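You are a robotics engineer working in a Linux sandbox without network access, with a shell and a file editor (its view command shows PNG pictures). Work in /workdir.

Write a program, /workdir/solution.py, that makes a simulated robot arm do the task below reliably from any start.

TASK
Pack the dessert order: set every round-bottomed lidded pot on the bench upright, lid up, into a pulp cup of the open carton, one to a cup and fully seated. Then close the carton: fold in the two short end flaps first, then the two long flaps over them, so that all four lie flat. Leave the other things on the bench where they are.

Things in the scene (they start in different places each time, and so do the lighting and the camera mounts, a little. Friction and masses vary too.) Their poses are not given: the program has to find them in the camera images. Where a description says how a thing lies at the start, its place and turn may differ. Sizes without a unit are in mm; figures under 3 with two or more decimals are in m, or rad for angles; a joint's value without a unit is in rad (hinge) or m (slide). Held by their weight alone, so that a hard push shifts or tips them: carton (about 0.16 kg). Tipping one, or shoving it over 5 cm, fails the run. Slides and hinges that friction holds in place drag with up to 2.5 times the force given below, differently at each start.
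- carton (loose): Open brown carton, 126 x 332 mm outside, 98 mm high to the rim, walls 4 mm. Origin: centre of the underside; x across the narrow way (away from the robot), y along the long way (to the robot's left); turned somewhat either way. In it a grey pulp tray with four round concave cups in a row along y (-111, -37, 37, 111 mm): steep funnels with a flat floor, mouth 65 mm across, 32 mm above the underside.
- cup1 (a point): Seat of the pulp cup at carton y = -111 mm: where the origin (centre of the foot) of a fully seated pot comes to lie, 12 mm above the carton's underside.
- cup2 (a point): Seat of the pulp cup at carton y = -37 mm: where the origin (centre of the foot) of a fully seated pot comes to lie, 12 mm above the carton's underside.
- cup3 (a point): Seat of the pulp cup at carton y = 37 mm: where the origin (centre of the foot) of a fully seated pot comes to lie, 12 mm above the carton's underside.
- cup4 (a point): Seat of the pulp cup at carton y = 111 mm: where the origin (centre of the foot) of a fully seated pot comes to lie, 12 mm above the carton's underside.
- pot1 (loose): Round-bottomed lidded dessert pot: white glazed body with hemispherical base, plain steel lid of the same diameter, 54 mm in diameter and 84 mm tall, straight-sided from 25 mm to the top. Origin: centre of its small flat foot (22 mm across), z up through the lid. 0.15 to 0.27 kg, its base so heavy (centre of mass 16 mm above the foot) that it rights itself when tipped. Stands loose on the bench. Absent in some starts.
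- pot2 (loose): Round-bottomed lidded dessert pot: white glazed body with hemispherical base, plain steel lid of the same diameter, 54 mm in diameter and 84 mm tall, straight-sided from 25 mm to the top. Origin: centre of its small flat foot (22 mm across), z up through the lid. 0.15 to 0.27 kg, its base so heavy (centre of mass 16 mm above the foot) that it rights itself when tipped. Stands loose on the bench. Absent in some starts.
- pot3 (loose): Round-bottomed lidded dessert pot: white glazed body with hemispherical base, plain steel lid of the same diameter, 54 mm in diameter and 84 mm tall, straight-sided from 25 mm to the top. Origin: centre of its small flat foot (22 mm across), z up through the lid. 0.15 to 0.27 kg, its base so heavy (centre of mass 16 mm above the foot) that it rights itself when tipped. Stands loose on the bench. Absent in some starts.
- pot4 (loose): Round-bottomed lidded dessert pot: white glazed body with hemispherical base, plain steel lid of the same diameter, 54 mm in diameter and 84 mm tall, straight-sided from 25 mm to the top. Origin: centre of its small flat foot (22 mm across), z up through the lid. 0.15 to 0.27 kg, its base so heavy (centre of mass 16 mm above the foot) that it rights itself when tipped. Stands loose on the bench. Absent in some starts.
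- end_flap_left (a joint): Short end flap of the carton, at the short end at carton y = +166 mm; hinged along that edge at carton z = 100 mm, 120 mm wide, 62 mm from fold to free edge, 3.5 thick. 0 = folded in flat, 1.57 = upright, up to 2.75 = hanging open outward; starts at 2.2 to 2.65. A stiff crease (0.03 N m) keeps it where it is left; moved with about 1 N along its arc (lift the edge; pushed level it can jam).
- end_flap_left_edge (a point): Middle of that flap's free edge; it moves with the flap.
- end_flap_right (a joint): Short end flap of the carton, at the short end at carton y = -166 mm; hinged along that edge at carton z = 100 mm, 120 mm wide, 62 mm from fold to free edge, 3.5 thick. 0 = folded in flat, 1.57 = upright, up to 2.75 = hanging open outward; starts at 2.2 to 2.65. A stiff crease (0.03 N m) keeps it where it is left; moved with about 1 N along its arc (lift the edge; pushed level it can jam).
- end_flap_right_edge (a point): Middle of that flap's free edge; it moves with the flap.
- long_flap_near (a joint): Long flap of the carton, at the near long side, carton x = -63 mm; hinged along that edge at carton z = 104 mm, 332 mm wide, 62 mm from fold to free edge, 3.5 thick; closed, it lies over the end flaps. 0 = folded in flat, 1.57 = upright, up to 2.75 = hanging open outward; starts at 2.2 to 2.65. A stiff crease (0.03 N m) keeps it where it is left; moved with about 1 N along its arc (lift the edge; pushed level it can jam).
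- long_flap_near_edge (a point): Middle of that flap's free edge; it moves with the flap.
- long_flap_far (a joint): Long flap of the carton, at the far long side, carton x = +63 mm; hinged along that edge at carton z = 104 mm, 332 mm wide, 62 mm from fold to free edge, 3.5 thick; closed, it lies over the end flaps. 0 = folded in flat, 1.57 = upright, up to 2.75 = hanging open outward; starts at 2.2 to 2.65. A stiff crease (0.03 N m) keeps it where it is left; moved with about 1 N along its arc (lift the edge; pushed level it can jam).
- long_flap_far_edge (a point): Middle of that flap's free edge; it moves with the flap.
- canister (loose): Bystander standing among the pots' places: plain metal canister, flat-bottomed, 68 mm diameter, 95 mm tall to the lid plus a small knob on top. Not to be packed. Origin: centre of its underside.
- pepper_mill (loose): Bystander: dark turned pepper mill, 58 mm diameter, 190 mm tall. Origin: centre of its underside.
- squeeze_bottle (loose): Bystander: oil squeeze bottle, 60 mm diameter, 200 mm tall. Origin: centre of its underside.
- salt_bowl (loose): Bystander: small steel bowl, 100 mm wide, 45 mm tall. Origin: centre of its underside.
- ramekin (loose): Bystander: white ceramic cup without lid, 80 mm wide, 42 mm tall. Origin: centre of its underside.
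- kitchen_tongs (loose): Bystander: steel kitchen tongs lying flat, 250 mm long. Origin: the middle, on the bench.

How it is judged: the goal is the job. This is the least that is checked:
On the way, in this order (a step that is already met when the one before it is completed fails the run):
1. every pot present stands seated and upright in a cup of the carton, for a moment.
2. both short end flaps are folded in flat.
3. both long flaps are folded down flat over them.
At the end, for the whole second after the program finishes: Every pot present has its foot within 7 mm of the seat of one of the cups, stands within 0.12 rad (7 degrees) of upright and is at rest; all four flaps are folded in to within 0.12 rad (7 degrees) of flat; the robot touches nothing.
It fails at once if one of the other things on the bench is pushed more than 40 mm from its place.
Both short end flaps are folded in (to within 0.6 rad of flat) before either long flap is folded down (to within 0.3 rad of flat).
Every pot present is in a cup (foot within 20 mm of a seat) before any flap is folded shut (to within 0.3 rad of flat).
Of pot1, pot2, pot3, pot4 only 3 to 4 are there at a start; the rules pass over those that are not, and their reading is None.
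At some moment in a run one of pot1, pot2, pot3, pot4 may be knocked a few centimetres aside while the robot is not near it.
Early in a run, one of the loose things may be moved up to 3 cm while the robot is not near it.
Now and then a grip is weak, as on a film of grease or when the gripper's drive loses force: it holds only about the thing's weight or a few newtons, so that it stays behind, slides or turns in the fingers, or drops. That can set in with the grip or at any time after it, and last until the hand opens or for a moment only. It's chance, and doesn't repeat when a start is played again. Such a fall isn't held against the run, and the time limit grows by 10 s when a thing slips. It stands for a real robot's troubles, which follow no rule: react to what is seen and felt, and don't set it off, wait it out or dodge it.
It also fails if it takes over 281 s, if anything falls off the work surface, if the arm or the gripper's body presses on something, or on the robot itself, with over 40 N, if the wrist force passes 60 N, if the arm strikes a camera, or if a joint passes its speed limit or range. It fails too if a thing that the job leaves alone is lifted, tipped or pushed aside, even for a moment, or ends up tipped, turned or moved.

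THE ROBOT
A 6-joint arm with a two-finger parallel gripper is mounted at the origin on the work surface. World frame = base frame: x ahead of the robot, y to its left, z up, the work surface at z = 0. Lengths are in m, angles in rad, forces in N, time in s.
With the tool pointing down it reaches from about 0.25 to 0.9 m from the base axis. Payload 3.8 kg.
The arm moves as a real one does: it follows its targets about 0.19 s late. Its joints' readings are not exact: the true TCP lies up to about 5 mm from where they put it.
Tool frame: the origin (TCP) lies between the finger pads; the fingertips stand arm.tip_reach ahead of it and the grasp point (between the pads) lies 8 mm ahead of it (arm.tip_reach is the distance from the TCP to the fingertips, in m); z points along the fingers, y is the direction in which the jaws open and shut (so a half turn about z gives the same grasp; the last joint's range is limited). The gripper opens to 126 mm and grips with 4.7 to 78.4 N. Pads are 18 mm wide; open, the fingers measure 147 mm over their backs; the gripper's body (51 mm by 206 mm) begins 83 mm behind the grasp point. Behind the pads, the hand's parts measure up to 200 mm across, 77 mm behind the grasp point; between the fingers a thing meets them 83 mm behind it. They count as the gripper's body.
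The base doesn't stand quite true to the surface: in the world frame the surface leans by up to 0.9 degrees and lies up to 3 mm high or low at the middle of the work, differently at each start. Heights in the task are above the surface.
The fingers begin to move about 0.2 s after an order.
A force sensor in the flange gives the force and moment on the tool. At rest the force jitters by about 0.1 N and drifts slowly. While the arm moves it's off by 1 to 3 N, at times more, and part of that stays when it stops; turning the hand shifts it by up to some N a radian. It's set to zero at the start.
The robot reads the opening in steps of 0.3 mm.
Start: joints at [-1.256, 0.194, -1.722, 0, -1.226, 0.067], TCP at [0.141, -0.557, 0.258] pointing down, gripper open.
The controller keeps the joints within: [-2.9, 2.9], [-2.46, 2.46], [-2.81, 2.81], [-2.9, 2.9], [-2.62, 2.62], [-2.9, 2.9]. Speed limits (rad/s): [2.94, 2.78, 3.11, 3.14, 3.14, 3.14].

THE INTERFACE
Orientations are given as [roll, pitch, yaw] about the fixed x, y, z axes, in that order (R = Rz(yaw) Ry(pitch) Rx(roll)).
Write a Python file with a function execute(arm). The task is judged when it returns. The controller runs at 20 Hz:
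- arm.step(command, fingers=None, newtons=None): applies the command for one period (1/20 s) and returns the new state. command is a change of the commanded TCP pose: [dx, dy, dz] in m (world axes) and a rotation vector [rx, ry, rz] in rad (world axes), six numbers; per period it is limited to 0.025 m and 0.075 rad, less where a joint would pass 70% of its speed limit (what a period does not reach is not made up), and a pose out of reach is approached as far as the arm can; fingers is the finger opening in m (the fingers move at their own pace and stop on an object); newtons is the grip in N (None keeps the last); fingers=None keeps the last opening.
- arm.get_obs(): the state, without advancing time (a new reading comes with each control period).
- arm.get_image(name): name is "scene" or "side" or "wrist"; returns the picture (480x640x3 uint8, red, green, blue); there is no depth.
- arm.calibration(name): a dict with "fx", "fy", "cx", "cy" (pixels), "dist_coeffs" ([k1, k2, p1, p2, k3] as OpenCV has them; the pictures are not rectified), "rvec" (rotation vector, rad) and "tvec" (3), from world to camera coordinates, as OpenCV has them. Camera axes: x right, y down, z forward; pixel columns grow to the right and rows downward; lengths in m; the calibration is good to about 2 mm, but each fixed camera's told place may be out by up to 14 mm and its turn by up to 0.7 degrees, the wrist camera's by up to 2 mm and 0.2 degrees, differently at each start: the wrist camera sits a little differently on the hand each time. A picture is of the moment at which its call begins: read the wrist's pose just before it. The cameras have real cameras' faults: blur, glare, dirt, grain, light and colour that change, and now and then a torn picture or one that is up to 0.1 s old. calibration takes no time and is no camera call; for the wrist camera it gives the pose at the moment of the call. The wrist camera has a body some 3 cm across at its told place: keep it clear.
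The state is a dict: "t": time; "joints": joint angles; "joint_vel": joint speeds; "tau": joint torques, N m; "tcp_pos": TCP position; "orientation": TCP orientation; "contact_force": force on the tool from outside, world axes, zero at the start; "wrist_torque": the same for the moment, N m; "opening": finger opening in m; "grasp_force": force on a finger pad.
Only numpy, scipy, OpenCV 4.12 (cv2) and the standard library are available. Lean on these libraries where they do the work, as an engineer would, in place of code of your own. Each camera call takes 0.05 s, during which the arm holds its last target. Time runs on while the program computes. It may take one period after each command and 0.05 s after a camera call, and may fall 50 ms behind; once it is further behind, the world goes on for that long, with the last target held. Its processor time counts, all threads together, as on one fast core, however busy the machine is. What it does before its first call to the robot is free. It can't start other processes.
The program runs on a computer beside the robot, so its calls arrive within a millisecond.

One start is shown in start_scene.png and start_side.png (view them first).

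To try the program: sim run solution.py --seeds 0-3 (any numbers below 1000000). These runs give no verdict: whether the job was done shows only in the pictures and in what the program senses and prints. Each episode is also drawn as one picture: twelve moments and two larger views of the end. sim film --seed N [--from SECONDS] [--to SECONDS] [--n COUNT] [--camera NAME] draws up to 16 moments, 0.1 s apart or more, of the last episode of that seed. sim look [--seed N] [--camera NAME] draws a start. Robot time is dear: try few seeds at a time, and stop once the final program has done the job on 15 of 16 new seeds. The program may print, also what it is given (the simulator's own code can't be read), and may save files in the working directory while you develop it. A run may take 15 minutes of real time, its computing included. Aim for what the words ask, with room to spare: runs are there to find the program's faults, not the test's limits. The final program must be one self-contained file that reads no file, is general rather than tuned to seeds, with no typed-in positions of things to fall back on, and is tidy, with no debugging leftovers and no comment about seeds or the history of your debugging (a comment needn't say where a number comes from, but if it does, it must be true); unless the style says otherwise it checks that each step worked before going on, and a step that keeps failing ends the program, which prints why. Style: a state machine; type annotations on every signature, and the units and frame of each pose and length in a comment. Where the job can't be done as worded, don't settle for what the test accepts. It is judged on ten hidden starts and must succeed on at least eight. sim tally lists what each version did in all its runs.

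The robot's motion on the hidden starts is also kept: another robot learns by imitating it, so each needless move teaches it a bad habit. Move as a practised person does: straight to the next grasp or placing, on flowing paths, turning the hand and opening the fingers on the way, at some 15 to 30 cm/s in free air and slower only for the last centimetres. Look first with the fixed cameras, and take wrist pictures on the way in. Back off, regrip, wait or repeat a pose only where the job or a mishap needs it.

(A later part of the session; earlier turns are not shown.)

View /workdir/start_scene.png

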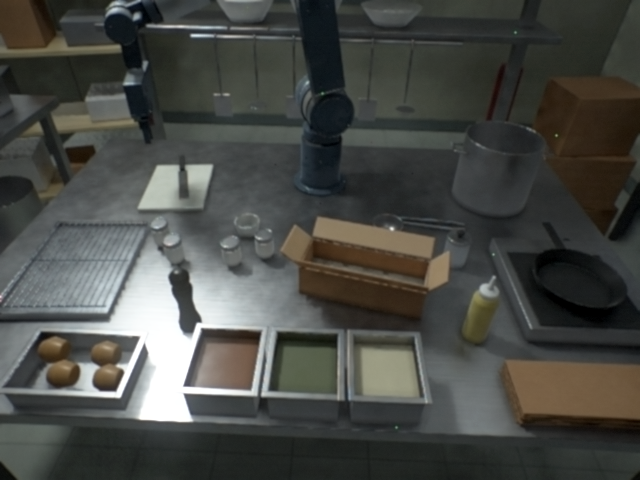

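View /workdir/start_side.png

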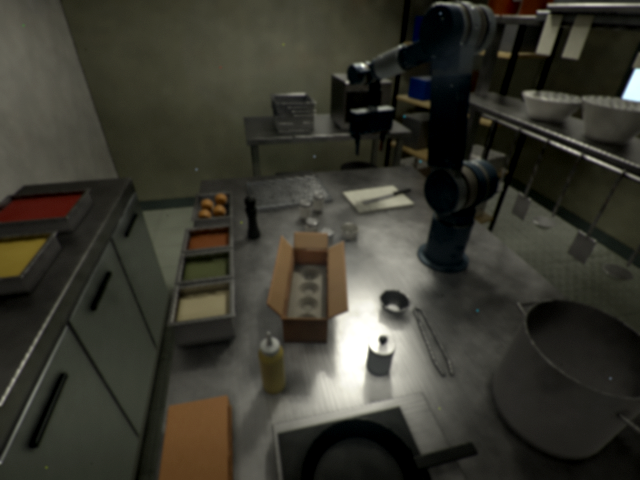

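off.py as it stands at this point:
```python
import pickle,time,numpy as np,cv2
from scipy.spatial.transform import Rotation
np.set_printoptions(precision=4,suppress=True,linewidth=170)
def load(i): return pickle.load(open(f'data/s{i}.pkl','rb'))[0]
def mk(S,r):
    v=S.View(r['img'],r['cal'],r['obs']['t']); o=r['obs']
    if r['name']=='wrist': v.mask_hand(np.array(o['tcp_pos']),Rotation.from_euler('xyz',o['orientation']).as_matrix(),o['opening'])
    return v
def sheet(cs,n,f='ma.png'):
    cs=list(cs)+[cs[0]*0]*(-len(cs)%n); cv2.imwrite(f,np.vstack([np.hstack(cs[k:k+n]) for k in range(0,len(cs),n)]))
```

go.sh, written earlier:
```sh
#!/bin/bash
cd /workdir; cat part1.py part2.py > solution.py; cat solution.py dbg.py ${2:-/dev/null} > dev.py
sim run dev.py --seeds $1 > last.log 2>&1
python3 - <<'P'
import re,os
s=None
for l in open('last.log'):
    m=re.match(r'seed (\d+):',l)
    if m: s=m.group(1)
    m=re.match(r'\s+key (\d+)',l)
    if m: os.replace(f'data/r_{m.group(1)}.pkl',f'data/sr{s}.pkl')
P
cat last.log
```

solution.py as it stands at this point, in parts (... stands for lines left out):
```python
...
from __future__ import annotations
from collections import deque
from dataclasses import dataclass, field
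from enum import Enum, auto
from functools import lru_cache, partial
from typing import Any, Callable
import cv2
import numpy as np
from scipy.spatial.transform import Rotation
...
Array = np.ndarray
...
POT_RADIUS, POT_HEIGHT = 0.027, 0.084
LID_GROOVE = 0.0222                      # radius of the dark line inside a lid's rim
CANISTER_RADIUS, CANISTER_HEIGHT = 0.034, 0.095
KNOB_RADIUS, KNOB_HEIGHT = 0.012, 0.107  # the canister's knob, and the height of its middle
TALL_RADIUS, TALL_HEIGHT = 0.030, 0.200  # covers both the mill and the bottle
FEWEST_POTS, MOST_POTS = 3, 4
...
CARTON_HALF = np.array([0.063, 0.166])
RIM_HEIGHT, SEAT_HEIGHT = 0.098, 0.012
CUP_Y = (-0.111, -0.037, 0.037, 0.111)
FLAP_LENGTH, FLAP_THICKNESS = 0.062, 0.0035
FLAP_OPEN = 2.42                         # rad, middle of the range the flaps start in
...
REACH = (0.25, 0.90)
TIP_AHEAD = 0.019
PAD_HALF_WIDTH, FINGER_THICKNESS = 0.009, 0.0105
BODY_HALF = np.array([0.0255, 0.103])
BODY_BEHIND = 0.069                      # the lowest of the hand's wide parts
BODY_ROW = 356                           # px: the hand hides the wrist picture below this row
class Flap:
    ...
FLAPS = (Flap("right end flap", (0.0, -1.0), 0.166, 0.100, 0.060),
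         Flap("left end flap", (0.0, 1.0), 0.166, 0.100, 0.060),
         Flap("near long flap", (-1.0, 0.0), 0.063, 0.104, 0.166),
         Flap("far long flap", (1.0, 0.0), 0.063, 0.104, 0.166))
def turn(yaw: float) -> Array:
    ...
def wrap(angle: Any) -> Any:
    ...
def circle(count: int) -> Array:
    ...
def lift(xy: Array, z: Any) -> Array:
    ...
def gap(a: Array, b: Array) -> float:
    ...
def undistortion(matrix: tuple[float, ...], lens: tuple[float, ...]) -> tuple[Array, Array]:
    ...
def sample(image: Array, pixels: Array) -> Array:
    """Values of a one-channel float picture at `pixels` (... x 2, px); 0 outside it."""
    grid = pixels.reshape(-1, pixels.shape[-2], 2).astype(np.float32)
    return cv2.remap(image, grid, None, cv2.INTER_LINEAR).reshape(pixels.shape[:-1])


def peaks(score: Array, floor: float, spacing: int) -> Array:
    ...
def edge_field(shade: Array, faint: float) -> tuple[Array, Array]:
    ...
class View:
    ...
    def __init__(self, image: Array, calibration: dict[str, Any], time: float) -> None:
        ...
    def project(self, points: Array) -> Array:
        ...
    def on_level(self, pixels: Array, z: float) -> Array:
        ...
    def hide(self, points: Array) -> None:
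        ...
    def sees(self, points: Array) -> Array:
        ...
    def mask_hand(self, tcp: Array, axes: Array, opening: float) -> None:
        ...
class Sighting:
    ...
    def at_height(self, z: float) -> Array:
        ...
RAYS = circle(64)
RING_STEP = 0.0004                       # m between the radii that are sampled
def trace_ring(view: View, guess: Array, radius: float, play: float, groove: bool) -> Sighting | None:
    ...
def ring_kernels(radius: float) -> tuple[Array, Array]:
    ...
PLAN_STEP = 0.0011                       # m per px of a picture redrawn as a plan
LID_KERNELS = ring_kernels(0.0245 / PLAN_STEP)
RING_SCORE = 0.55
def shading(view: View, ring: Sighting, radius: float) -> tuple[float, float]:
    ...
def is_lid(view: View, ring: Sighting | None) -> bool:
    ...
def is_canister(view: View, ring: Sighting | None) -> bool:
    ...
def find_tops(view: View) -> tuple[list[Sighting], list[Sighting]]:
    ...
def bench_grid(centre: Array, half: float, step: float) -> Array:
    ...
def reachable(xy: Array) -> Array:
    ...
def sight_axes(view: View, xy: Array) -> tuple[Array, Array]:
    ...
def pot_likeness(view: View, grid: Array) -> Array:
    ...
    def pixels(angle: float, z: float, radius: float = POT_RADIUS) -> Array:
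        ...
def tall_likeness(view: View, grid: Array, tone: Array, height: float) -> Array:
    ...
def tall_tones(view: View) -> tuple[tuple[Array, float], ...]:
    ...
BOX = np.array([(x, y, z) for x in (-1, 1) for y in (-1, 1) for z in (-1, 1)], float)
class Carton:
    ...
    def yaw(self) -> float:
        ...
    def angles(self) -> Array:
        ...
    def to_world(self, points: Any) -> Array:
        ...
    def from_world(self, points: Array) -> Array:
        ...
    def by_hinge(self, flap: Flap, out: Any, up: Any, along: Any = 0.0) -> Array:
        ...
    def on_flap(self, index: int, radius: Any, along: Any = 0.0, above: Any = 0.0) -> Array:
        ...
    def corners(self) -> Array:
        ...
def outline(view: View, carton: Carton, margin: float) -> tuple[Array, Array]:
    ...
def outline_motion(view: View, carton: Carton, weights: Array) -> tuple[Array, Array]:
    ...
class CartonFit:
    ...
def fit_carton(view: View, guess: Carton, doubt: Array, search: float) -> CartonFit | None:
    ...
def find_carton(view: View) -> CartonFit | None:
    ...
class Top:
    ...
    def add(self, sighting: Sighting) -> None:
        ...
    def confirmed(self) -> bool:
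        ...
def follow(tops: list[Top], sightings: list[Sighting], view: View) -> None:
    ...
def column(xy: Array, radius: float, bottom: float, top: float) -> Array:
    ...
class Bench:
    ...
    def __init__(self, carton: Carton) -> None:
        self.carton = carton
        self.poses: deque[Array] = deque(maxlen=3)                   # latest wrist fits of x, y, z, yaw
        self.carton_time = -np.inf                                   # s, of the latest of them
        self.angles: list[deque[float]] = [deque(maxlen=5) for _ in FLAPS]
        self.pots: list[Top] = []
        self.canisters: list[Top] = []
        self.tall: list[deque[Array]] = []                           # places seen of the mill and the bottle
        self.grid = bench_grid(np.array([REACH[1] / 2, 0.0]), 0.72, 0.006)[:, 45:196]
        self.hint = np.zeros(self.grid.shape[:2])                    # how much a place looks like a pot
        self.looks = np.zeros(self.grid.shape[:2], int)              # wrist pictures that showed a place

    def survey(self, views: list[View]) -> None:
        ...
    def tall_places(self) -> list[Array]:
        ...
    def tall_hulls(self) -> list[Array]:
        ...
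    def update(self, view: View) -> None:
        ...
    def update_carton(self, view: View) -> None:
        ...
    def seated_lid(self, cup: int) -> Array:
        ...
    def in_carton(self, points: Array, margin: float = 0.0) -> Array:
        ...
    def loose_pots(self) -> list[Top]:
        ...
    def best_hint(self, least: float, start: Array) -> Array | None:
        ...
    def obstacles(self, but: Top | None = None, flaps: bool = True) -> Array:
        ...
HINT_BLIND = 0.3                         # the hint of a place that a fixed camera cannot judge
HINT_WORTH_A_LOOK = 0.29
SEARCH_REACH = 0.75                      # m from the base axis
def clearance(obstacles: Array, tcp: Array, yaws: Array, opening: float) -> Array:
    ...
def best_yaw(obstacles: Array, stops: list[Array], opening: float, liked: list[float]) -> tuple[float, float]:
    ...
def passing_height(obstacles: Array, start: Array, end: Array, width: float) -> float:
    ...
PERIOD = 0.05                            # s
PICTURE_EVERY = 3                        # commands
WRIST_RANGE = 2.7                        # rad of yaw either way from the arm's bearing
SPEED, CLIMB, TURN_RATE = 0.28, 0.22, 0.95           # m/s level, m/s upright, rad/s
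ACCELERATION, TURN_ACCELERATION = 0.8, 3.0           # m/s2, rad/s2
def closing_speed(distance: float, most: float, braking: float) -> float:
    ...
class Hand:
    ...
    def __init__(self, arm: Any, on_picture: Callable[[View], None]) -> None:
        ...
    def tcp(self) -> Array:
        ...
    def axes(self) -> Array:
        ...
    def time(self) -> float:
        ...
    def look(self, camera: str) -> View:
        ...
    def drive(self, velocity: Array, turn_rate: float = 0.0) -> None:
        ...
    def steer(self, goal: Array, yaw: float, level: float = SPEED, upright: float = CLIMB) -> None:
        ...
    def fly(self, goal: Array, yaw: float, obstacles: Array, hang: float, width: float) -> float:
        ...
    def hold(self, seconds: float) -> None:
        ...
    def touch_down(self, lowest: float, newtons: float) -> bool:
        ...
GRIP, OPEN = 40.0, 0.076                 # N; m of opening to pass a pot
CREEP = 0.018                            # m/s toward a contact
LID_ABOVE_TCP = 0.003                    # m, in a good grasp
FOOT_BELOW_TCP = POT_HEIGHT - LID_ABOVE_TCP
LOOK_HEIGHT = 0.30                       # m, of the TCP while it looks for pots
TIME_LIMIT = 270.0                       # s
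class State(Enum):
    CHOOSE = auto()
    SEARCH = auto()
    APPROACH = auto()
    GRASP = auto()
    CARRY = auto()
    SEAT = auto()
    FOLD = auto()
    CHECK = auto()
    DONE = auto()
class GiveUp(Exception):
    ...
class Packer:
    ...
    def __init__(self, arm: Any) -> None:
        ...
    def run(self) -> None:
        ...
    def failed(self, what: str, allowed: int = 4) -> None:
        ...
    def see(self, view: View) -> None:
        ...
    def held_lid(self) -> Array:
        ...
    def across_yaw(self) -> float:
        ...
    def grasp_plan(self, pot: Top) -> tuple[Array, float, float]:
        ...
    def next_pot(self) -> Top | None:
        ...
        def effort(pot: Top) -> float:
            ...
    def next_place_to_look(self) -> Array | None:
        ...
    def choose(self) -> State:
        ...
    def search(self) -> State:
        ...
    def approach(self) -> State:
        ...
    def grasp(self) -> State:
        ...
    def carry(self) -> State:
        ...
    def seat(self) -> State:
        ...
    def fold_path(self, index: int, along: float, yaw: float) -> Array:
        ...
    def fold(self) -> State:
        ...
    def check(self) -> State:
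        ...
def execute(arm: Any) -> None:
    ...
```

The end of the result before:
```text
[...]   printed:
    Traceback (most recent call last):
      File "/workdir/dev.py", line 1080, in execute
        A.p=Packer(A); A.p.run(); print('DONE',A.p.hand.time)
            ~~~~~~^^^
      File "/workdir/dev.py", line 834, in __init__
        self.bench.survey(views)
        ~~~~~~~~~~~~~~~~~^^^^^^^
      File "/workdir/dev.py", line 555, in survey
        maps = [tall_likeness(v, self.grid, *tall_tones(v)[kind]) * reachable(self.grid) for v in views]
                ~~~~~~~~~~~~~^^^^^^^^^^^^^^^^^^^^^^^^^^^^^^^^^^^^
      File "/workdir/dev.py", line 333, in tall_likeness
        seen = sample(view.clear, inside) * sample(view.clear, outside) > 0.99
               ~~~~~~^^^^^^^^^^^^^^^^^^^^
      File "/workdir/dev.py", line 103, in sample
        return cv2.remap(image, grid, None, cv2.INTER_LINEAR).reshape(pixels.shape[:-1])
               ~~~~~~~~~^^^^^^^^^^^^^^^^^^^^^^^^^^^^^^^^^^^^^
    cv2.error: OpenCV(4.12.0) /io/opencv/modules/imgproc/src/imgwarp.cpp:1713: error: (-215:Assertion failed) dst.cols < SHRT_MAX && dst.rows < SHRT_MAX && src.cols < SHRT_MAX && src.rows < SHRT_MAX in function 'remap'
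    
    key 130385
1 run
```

```bash
cd /workdir; python3 - <<'E'
s=open('part1.py').read()
s=s.replace('''    grid = pixels.reshape(-1, pixels.shape[-2], 2).astype(np.float32)
    return cv2.remap(image, grid, None, cv2.INTER_LINEAR).reshape(pixels.shape[:-1])
''','''    count = pixels.size // 2
    grid = np.zeros((count // 256 + 1, 256, 2), np.float32)          # remap wants a picture-like shape
    grid.reshape(-1, 2)[:count] = pixels.reshape(-1, 2)
    return cv2.remap(image, grid, None, cv2.INTER_LINEAR).ravel()[:count].reshape(pixels.shape[:-1])
''')
open('part1.py','w').write(s)
s=open('part2.py').read()
s=s.replace("self.grid = bench_grid(np.array([REACH[1] / 2, 0.0]), 0.72, 0.006)[:, 45:196]","self.grid = np.stack(np.mgrid[0:REACH[1]:0.006, -SEARCH_REACH:SEARCH_REACH:0.006], axis=-1)")
open('part2.py','w').write(s)
E
cat > smoke.py <<'E'
from off import *
import importlib.util,sys
open('solution.py','w').write(open('part1.py').read()+open('part2.py').read())
import solution as S
D=load(0)
class A:
    def __init__(s): s.o=dict(D[0]['obs']); s.o['tcp_pos']=s.o['tcp_pos'].copy(); s.k=8
    def get_obs(s): return dict(s.o)
    def calibration(s,n):
        s.r=D[0] if n=='scene' else D[1] if n=='side' else D[[12,13,14,20,21,22][s.k%6]]; s.k+=1; return s.r['cal']
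    def get_image(s,n): s.o['t']+=.05; return s.r['img']
    def step(s,c,fingers=None,newtons=None):
        s.o['t']+=.05; s.o['tcp_pos']=s.o['tcp_pos']+c[:3]; s.o['orientation']=s.o['orientation']+[0,0,c[5]]
        if fingers is not None: s.o['opening']=max(fingers,.054) if fingers>0 else 0; s.o['grasp_force']=40 if 0<fingers<.054 else 0
        return dict(s.o)
t=time.process_time();a=A();S.execute(a);print('smoke ok',a.o['t'],time.process_time()-t)
E
python3 smoke.py | tail -5 && ./go.sh 0
```

```text
smoke ok 48.64999999999937 6.567388672
seed 0: stopped at 49.08 s: the program stopped with an error, or used up its computing time (49.08 s, 0.72 s of it while the program computed)
  peaks (forces smoothed over 0.04 s; joint_speed as a share of its limit): {'wrist_N': 34.37, 'joint_speed': 0.23}
  printed:
    Traceback (most recent call last):
      File "/workdir/dev.py", line 1086, in execute
        _pk.dump((A.pics,A.log,A.ev,A.p.bench.hint if A.p else None,A.p.bench.looks if A.p else None),open(f'data/r_{key}.pkl','wb'))
        ~~~~~~~~^^^^^^^^^^^^^^^^^^^^^^^^^^^^^^^^^^^^^^^^^^^^^^^^^^^^^^^^^^^^^^^^^^^^^^^^^^^^^^^^^^^^^^^^^^^^^^^^^^^^^^^^^^^^^^^^^^^^^
    OSError: [Errno 27] File too large
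      2.6 search   [ 0.398 -0.347  0.326] -1.32 
      3.9 approach [ 0.429 -0.34   0.094] -1.52 pot [ 0.4281 -0.3409  0.0852] n=8 cartonframe [-0.0802 -0.516 ]
      7.5 carry    [0.551 0.057 0.119] -1.52 cup 0 held [ 0.     0.    -0.003] 0 carton [ 0.5612  0.1674  0.0041 -0.102   2.5719  2.2492  2.5032  2.3369] age 0.2
          touch True z-lowest 13.7mm [-2.4 -1.  16.8]
      8.9 seat     [0.545 0.056 0.118] -1.52 
     11.1 approach [ 0.431 -0.213  0.092] -1.60 pot [ 0.4305 -0.214   0.0861] n=8 cartonframe [-0.0907 -0.3928]
     14.5 carry    [0.559 0.131 0.12 ] -1.60 cup 1 held [ 0.     0.    -0.003] 0 carton [ 0.5613  0.1681  0.0044 -0.1044  2.5693  2.2492  2.5052  2.3255] age 0.3
          touch True z-lowest 12.6mm [-2.4 -1.3 14.9]
     15.9 seat     [0.552 0.129 0.112] -1.60 [-1.5 -2.6 -0.5]
     18.3 approach [ 0.515 -0.279  0.094] -1.65 pot [ 0.5134 -0.2794  0.0844] n=9 cartonframe [-0.002  -0.4492]
     21.9 carry    [0.566 0.203 0.122] -1.65 cup 2 held [ 0.     0.    -0.003] 0 carton [ 0.5615  0.1687  0.0057 -0.1046  2.5855  2.2492  2.5052  2.2911] age 0.8
          touch True z-lowest 12.6mm [-2.3 -1.7 13.9]
     23.3 seat     [0.561 0.203 0.113] -1.65 [-1.6 -2.9 -2. ] [-1.1 -1.8 -1.1]
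     25.2 search   [0.419 0.366 0.315] -1.65 
     25.4 search   [0.415 0.369 0.306] -1.65 
     27.1 approach [0.407 0.385 0.103] -1.19 pot [0.4066 0.3853 0.0952] n=8 cartonframe [-0.1719  0.2027]
     30.1 carry    [0.571 0.282 0.118] -1.37 cup 3 held [ 0.     0.    -0.003] 0 carton [ 0.5588  0.1714  0.0048 -0.1065  2.5855  2.2272  2.5657  2.333 ] age 0.5
          touch True z-lowest 19.9mm [-0.5 -2.6  4.5]
     31.1 seat     [0.567 0.279 0.12 ] -1.37 [ 1.6 -5.3 -1.1] [ 2.  -2.7 -0.2] [ 1.4 -4.4 -1.1]
          touch True z-lowest 9.5mm [-2.1 -2.4 17.9]
     34.6 fold     [0.572 0.305 0.128] -1.35 
          touch True z-lowest 7.0mm [-3.2  0.9 15.9]
     39.5 fold     [0.549 0.029 0.125] -1.36 
          touch True z-lowest 7.6mm [-5.7  0.5 18.5]
     43.7 fold     [0.597 0.166 0.13 ] -1.36 
          touch True z-lowest 7.5mm [-1.  -0.2 15.3]
     47.9 fold     [0.525 0.174 0.13 ] -1.38 
     49.1 check    [0.524 0.173 0.259] -1.38 [-0.6 -3.  -2. ] [-2.4 -0.9 -0.4] [ 0.2 -0.3 -1. ]
    DONE 49.075
    key 130385
seed 0 drawn, picture: /workdir/pics/film_11_0.png
1 run
```

View /workdir/pics/film_11_0.png

```bash
cd /workdir; ls -la data/sr0.pkl; df -h . | tail -1; sim film --seed 0 --from 5 --to 9.5 --n 12 --camera wrist
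```

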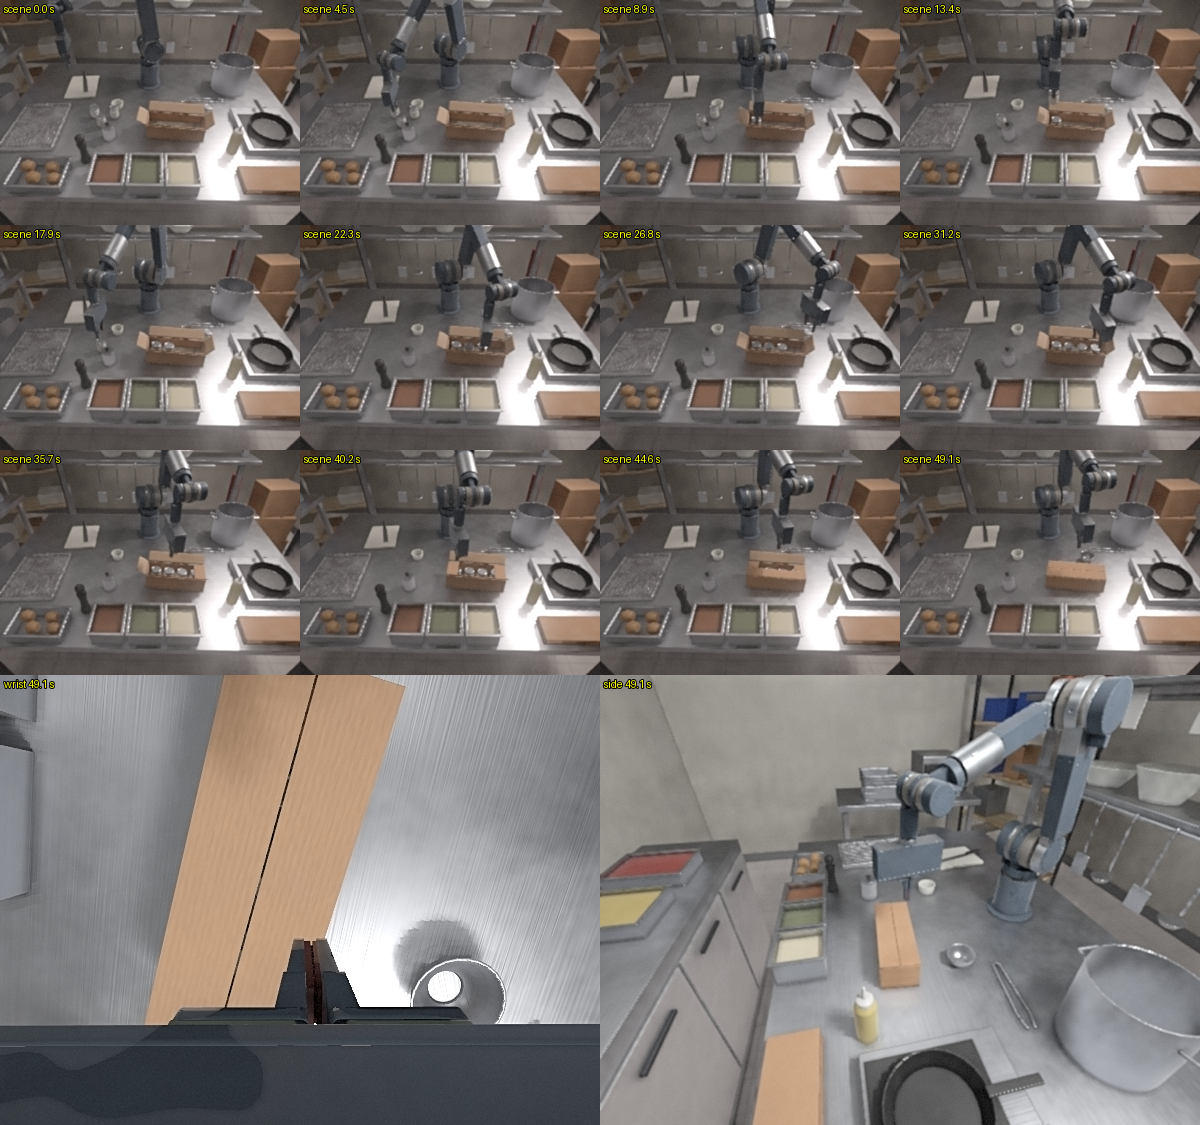

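```text
-rw-r--r-- 1 agent agent 67108864 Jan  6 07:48 data/sr0.pkl
/dev/vda        252G  2.3G   79G   3% /
picture: /workdir/pics/part_0_0.png
```

View /workdir/pics/part_0_0.png

```bash
cd /workdir; python3 - <<'E'
s=open('dbg.py').read()
s=s.replace("        _pk.dump(","        for q in A.pics: q['img']=cv2.imencode('.jpg',q['img'],[1,96,cv2.IMWRITE_JPEG_SAMPLING_FACTOR,cv2.IMWRITE_JPEG_SAMPLING_FACTOR_444])[1]\n        _pk.dump(")
open('dbg.py','w').write(s)
E
cat >> off.py <<'E'
def run(i):
    d=pickle.load(open(f'data/sr{i}.pkl','rb'))
    for q in d[0]: q['img']=cv2.imdecode(q['img'],1)
    return d
E
./go.sh 1
```

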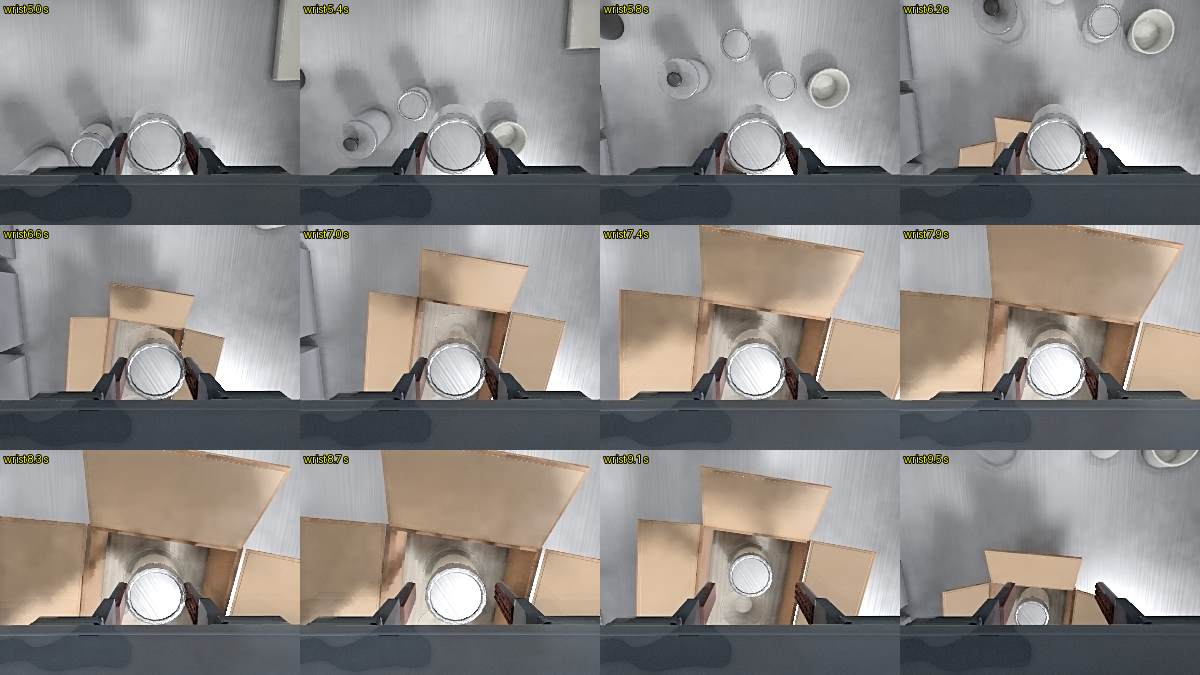

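```text
seed 1: ran (147.18 s, 1.73 s of it while the program computed)
  peaks (forces smoothed over 0.04 s; joint_speed as a share of its limit): {'wrist_N': 32.86, 'joint_speed': 0.41}
  printed:
      2.5 search   [ 0.46  -0.367  0.348] -1.32 
      2.9 search   [ 0.532 -0.309  0.336] -1.32 
      3.1 search   [ 0.551 -0.291  0.321] -1.32 
      4.7 approach [ 0.559 -0.294  0.094] -1.33 pot [ 0.5578 -0.2953  0.0844] n=9 cartonframe [-0.1035 -0.2846]
      7.5 carry    [ 0.62  -0.103  0.118] -1.33 cup 0 held [ 0.     0.    -0.003] 0 carton [0.5979 0.0057 0.0008 0.2069 2.5673 2.2764 2.4597 2.6544] age 0.0
          touch True z-lowest 11.8mm [-1.2  0.1  7.5]
      9.0 seat     [ 0.616 -0.103  0.113] -1.33 [-1.2 -1.5 -0.7]
      9.5 search   [ 0.621 -0.103  0.225] -1.33 
    10.9 s: the pot was not where it had been seen
     10.9 approach [ 0.616 -0.233  0.166] -1.41 pot [ 0.6166 -0.2328  0.0854] n=3 cartonframe [-0.0317 -0.2382]
     13.9 search   [0.392 0.273 0.332] -1.41 
     14.1 search   [0.383 0.291 0.315] -1.41 
     15.6 approach [0.377 0.316 0.095] -1.39 pot [0.3742 0.3167 0.085 ] n=7 cartonframe [-0.1493  0.3486]
     18.9 carry    [0.573 0.117 0.114] -1.39 cup 3 held [ 0.     0.    -0.003] 0 carton [ 0.5958  0.0083 -0.0008  0.2141  2.5702  2.251   2.488   2.6544] age 0.8
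          touch True z-lowest 14.2mm [-4.  -0.2 24.5]
     20.3 seat     [0.567 0.115 0.108] -1.39 [ 0.6 -2.4  0.9]
     26.3 search   [0.588 0.227 0.301] -1.39 
     27.6 search   [0.641 0.375 0.304] -1.39 
     33.6 search   [0.462 0.077 0.301] -1.39 
     39.6 search   [0.462 0.059 0.301] -1.39 
     45.6 search   [0.462 0.041 0.301] -1.39 
     47.2 search   [ 0.585 -0.207  0.309] -1.39 
    48.4 s: the pot was not where it had been seen
     48.4 approach [ 0.621 -0.236  0.11 ] -1.41 pot [ 0.6175 -0.2336  0.0817] n=3 cartonframe [-0.0198 -0.2491]
     48.6 search   [ 0.618 -0.235  0.09 ] -1.41 
    49.8 s: the pot was not where it had been seen
     49.8 approach [ 0.515 -0.287  0.192] -0.68 pot [ 0.5086 -0.2892  0.0885] n=3 cartonframe [-0.1369 -0.2842]
     51.4 search   [ 0.504 -0.159  0.312] -0.68 
    53.2 s: the pot was not where it had been seen
     53.2 approach [ 0.617 -0.235  0.157] -1.31 pot [ 0.6167 -0.2343  0.083 ] n=6 cartonframe [-0.0196 -0.2493]
     54.2 search   [ 0.597 -0.225  0.309] -1.31 
     56.0 approach [ 0.619 -0.234  0.095] -1.36 pot [ 0.6175 -0.2343  0.0818] n=6 cartonframe [-0.0196 -0.2494]
     58.9 carry    [ 0.598 -0.022  0.118] -1.36 cup 1 held [ 0.     0.    -0.003] 0 carton [0.5912 0.0152 0.0004 0.175  2.5686 2.2617 2.4808 2.6235] age 0.3
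          touch True z-lowest 11.0mm [-1.6  0.6 10.6]
     60.3 seat     [ 0.592 -0.022  0.102] -1.36 [-1.6  0.3  0.2] [-1.9  2.  -1.2] [-1.6 -1.  -0.5]
     66.3 search   [ 0.486 -0.043  0.301] -1.36 
     72.3 search   [ 0.486 -0.061  0.301] -1.36 
     78.3 search   [ 0.492 -0.079  0.301] -1.36 
     84.3 search   [ 0.492 -0.097  0.301] -1.36 
     90.3 search   [ 0.492 -0.115  0.301] -1.36 
     96.3 search   [ 0.492 -0.133  0.301] -1.36 
    102.3 search   [ 0.505 -0.145  0.301] -1.36 
    108.3 search   [ 0.48  -0.025  0.301] -1.36 
    114.3 search   [ 0.468 -0.013  0.301] -1.36 
    120.3 search   [0.468 0.005 0.301] -1.36 
    126.3 search   [0.468 0.024 0.301] -1.36 
          touch True z-lowest 9.7mm [-1.7 -0.9 19.8]
    130.3 fold     [0.564 0.148 0.121] -1.38 
          touch True z-lowest 7.3mm [-1.7  1.3 13. ]
    135.2 fold     [ 0.616 -0.12   0.121] -1.38 
          touch True z-lowest 7.7mm [-2.3  0.2 15.5]
    139.5 fold     [0.559 0.009 0.125] -1.40 
          touch True z-lowest 7.1mm [-3.3  1.1 13. ]
    143.7 fold     [0.626 0.02  0.125] -1.40 
    144.8 check    [0.626 0.02  0.253] -1.40 [-1.9  2.7 -1.7] [-3.6 -0.1 -7.2] [-0.5 -0.2 -2.3]
    DONE 144.8417
    key 311387
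seed 1 drawn, picture: /workdir/pics/film_12_1.png
1 run
```

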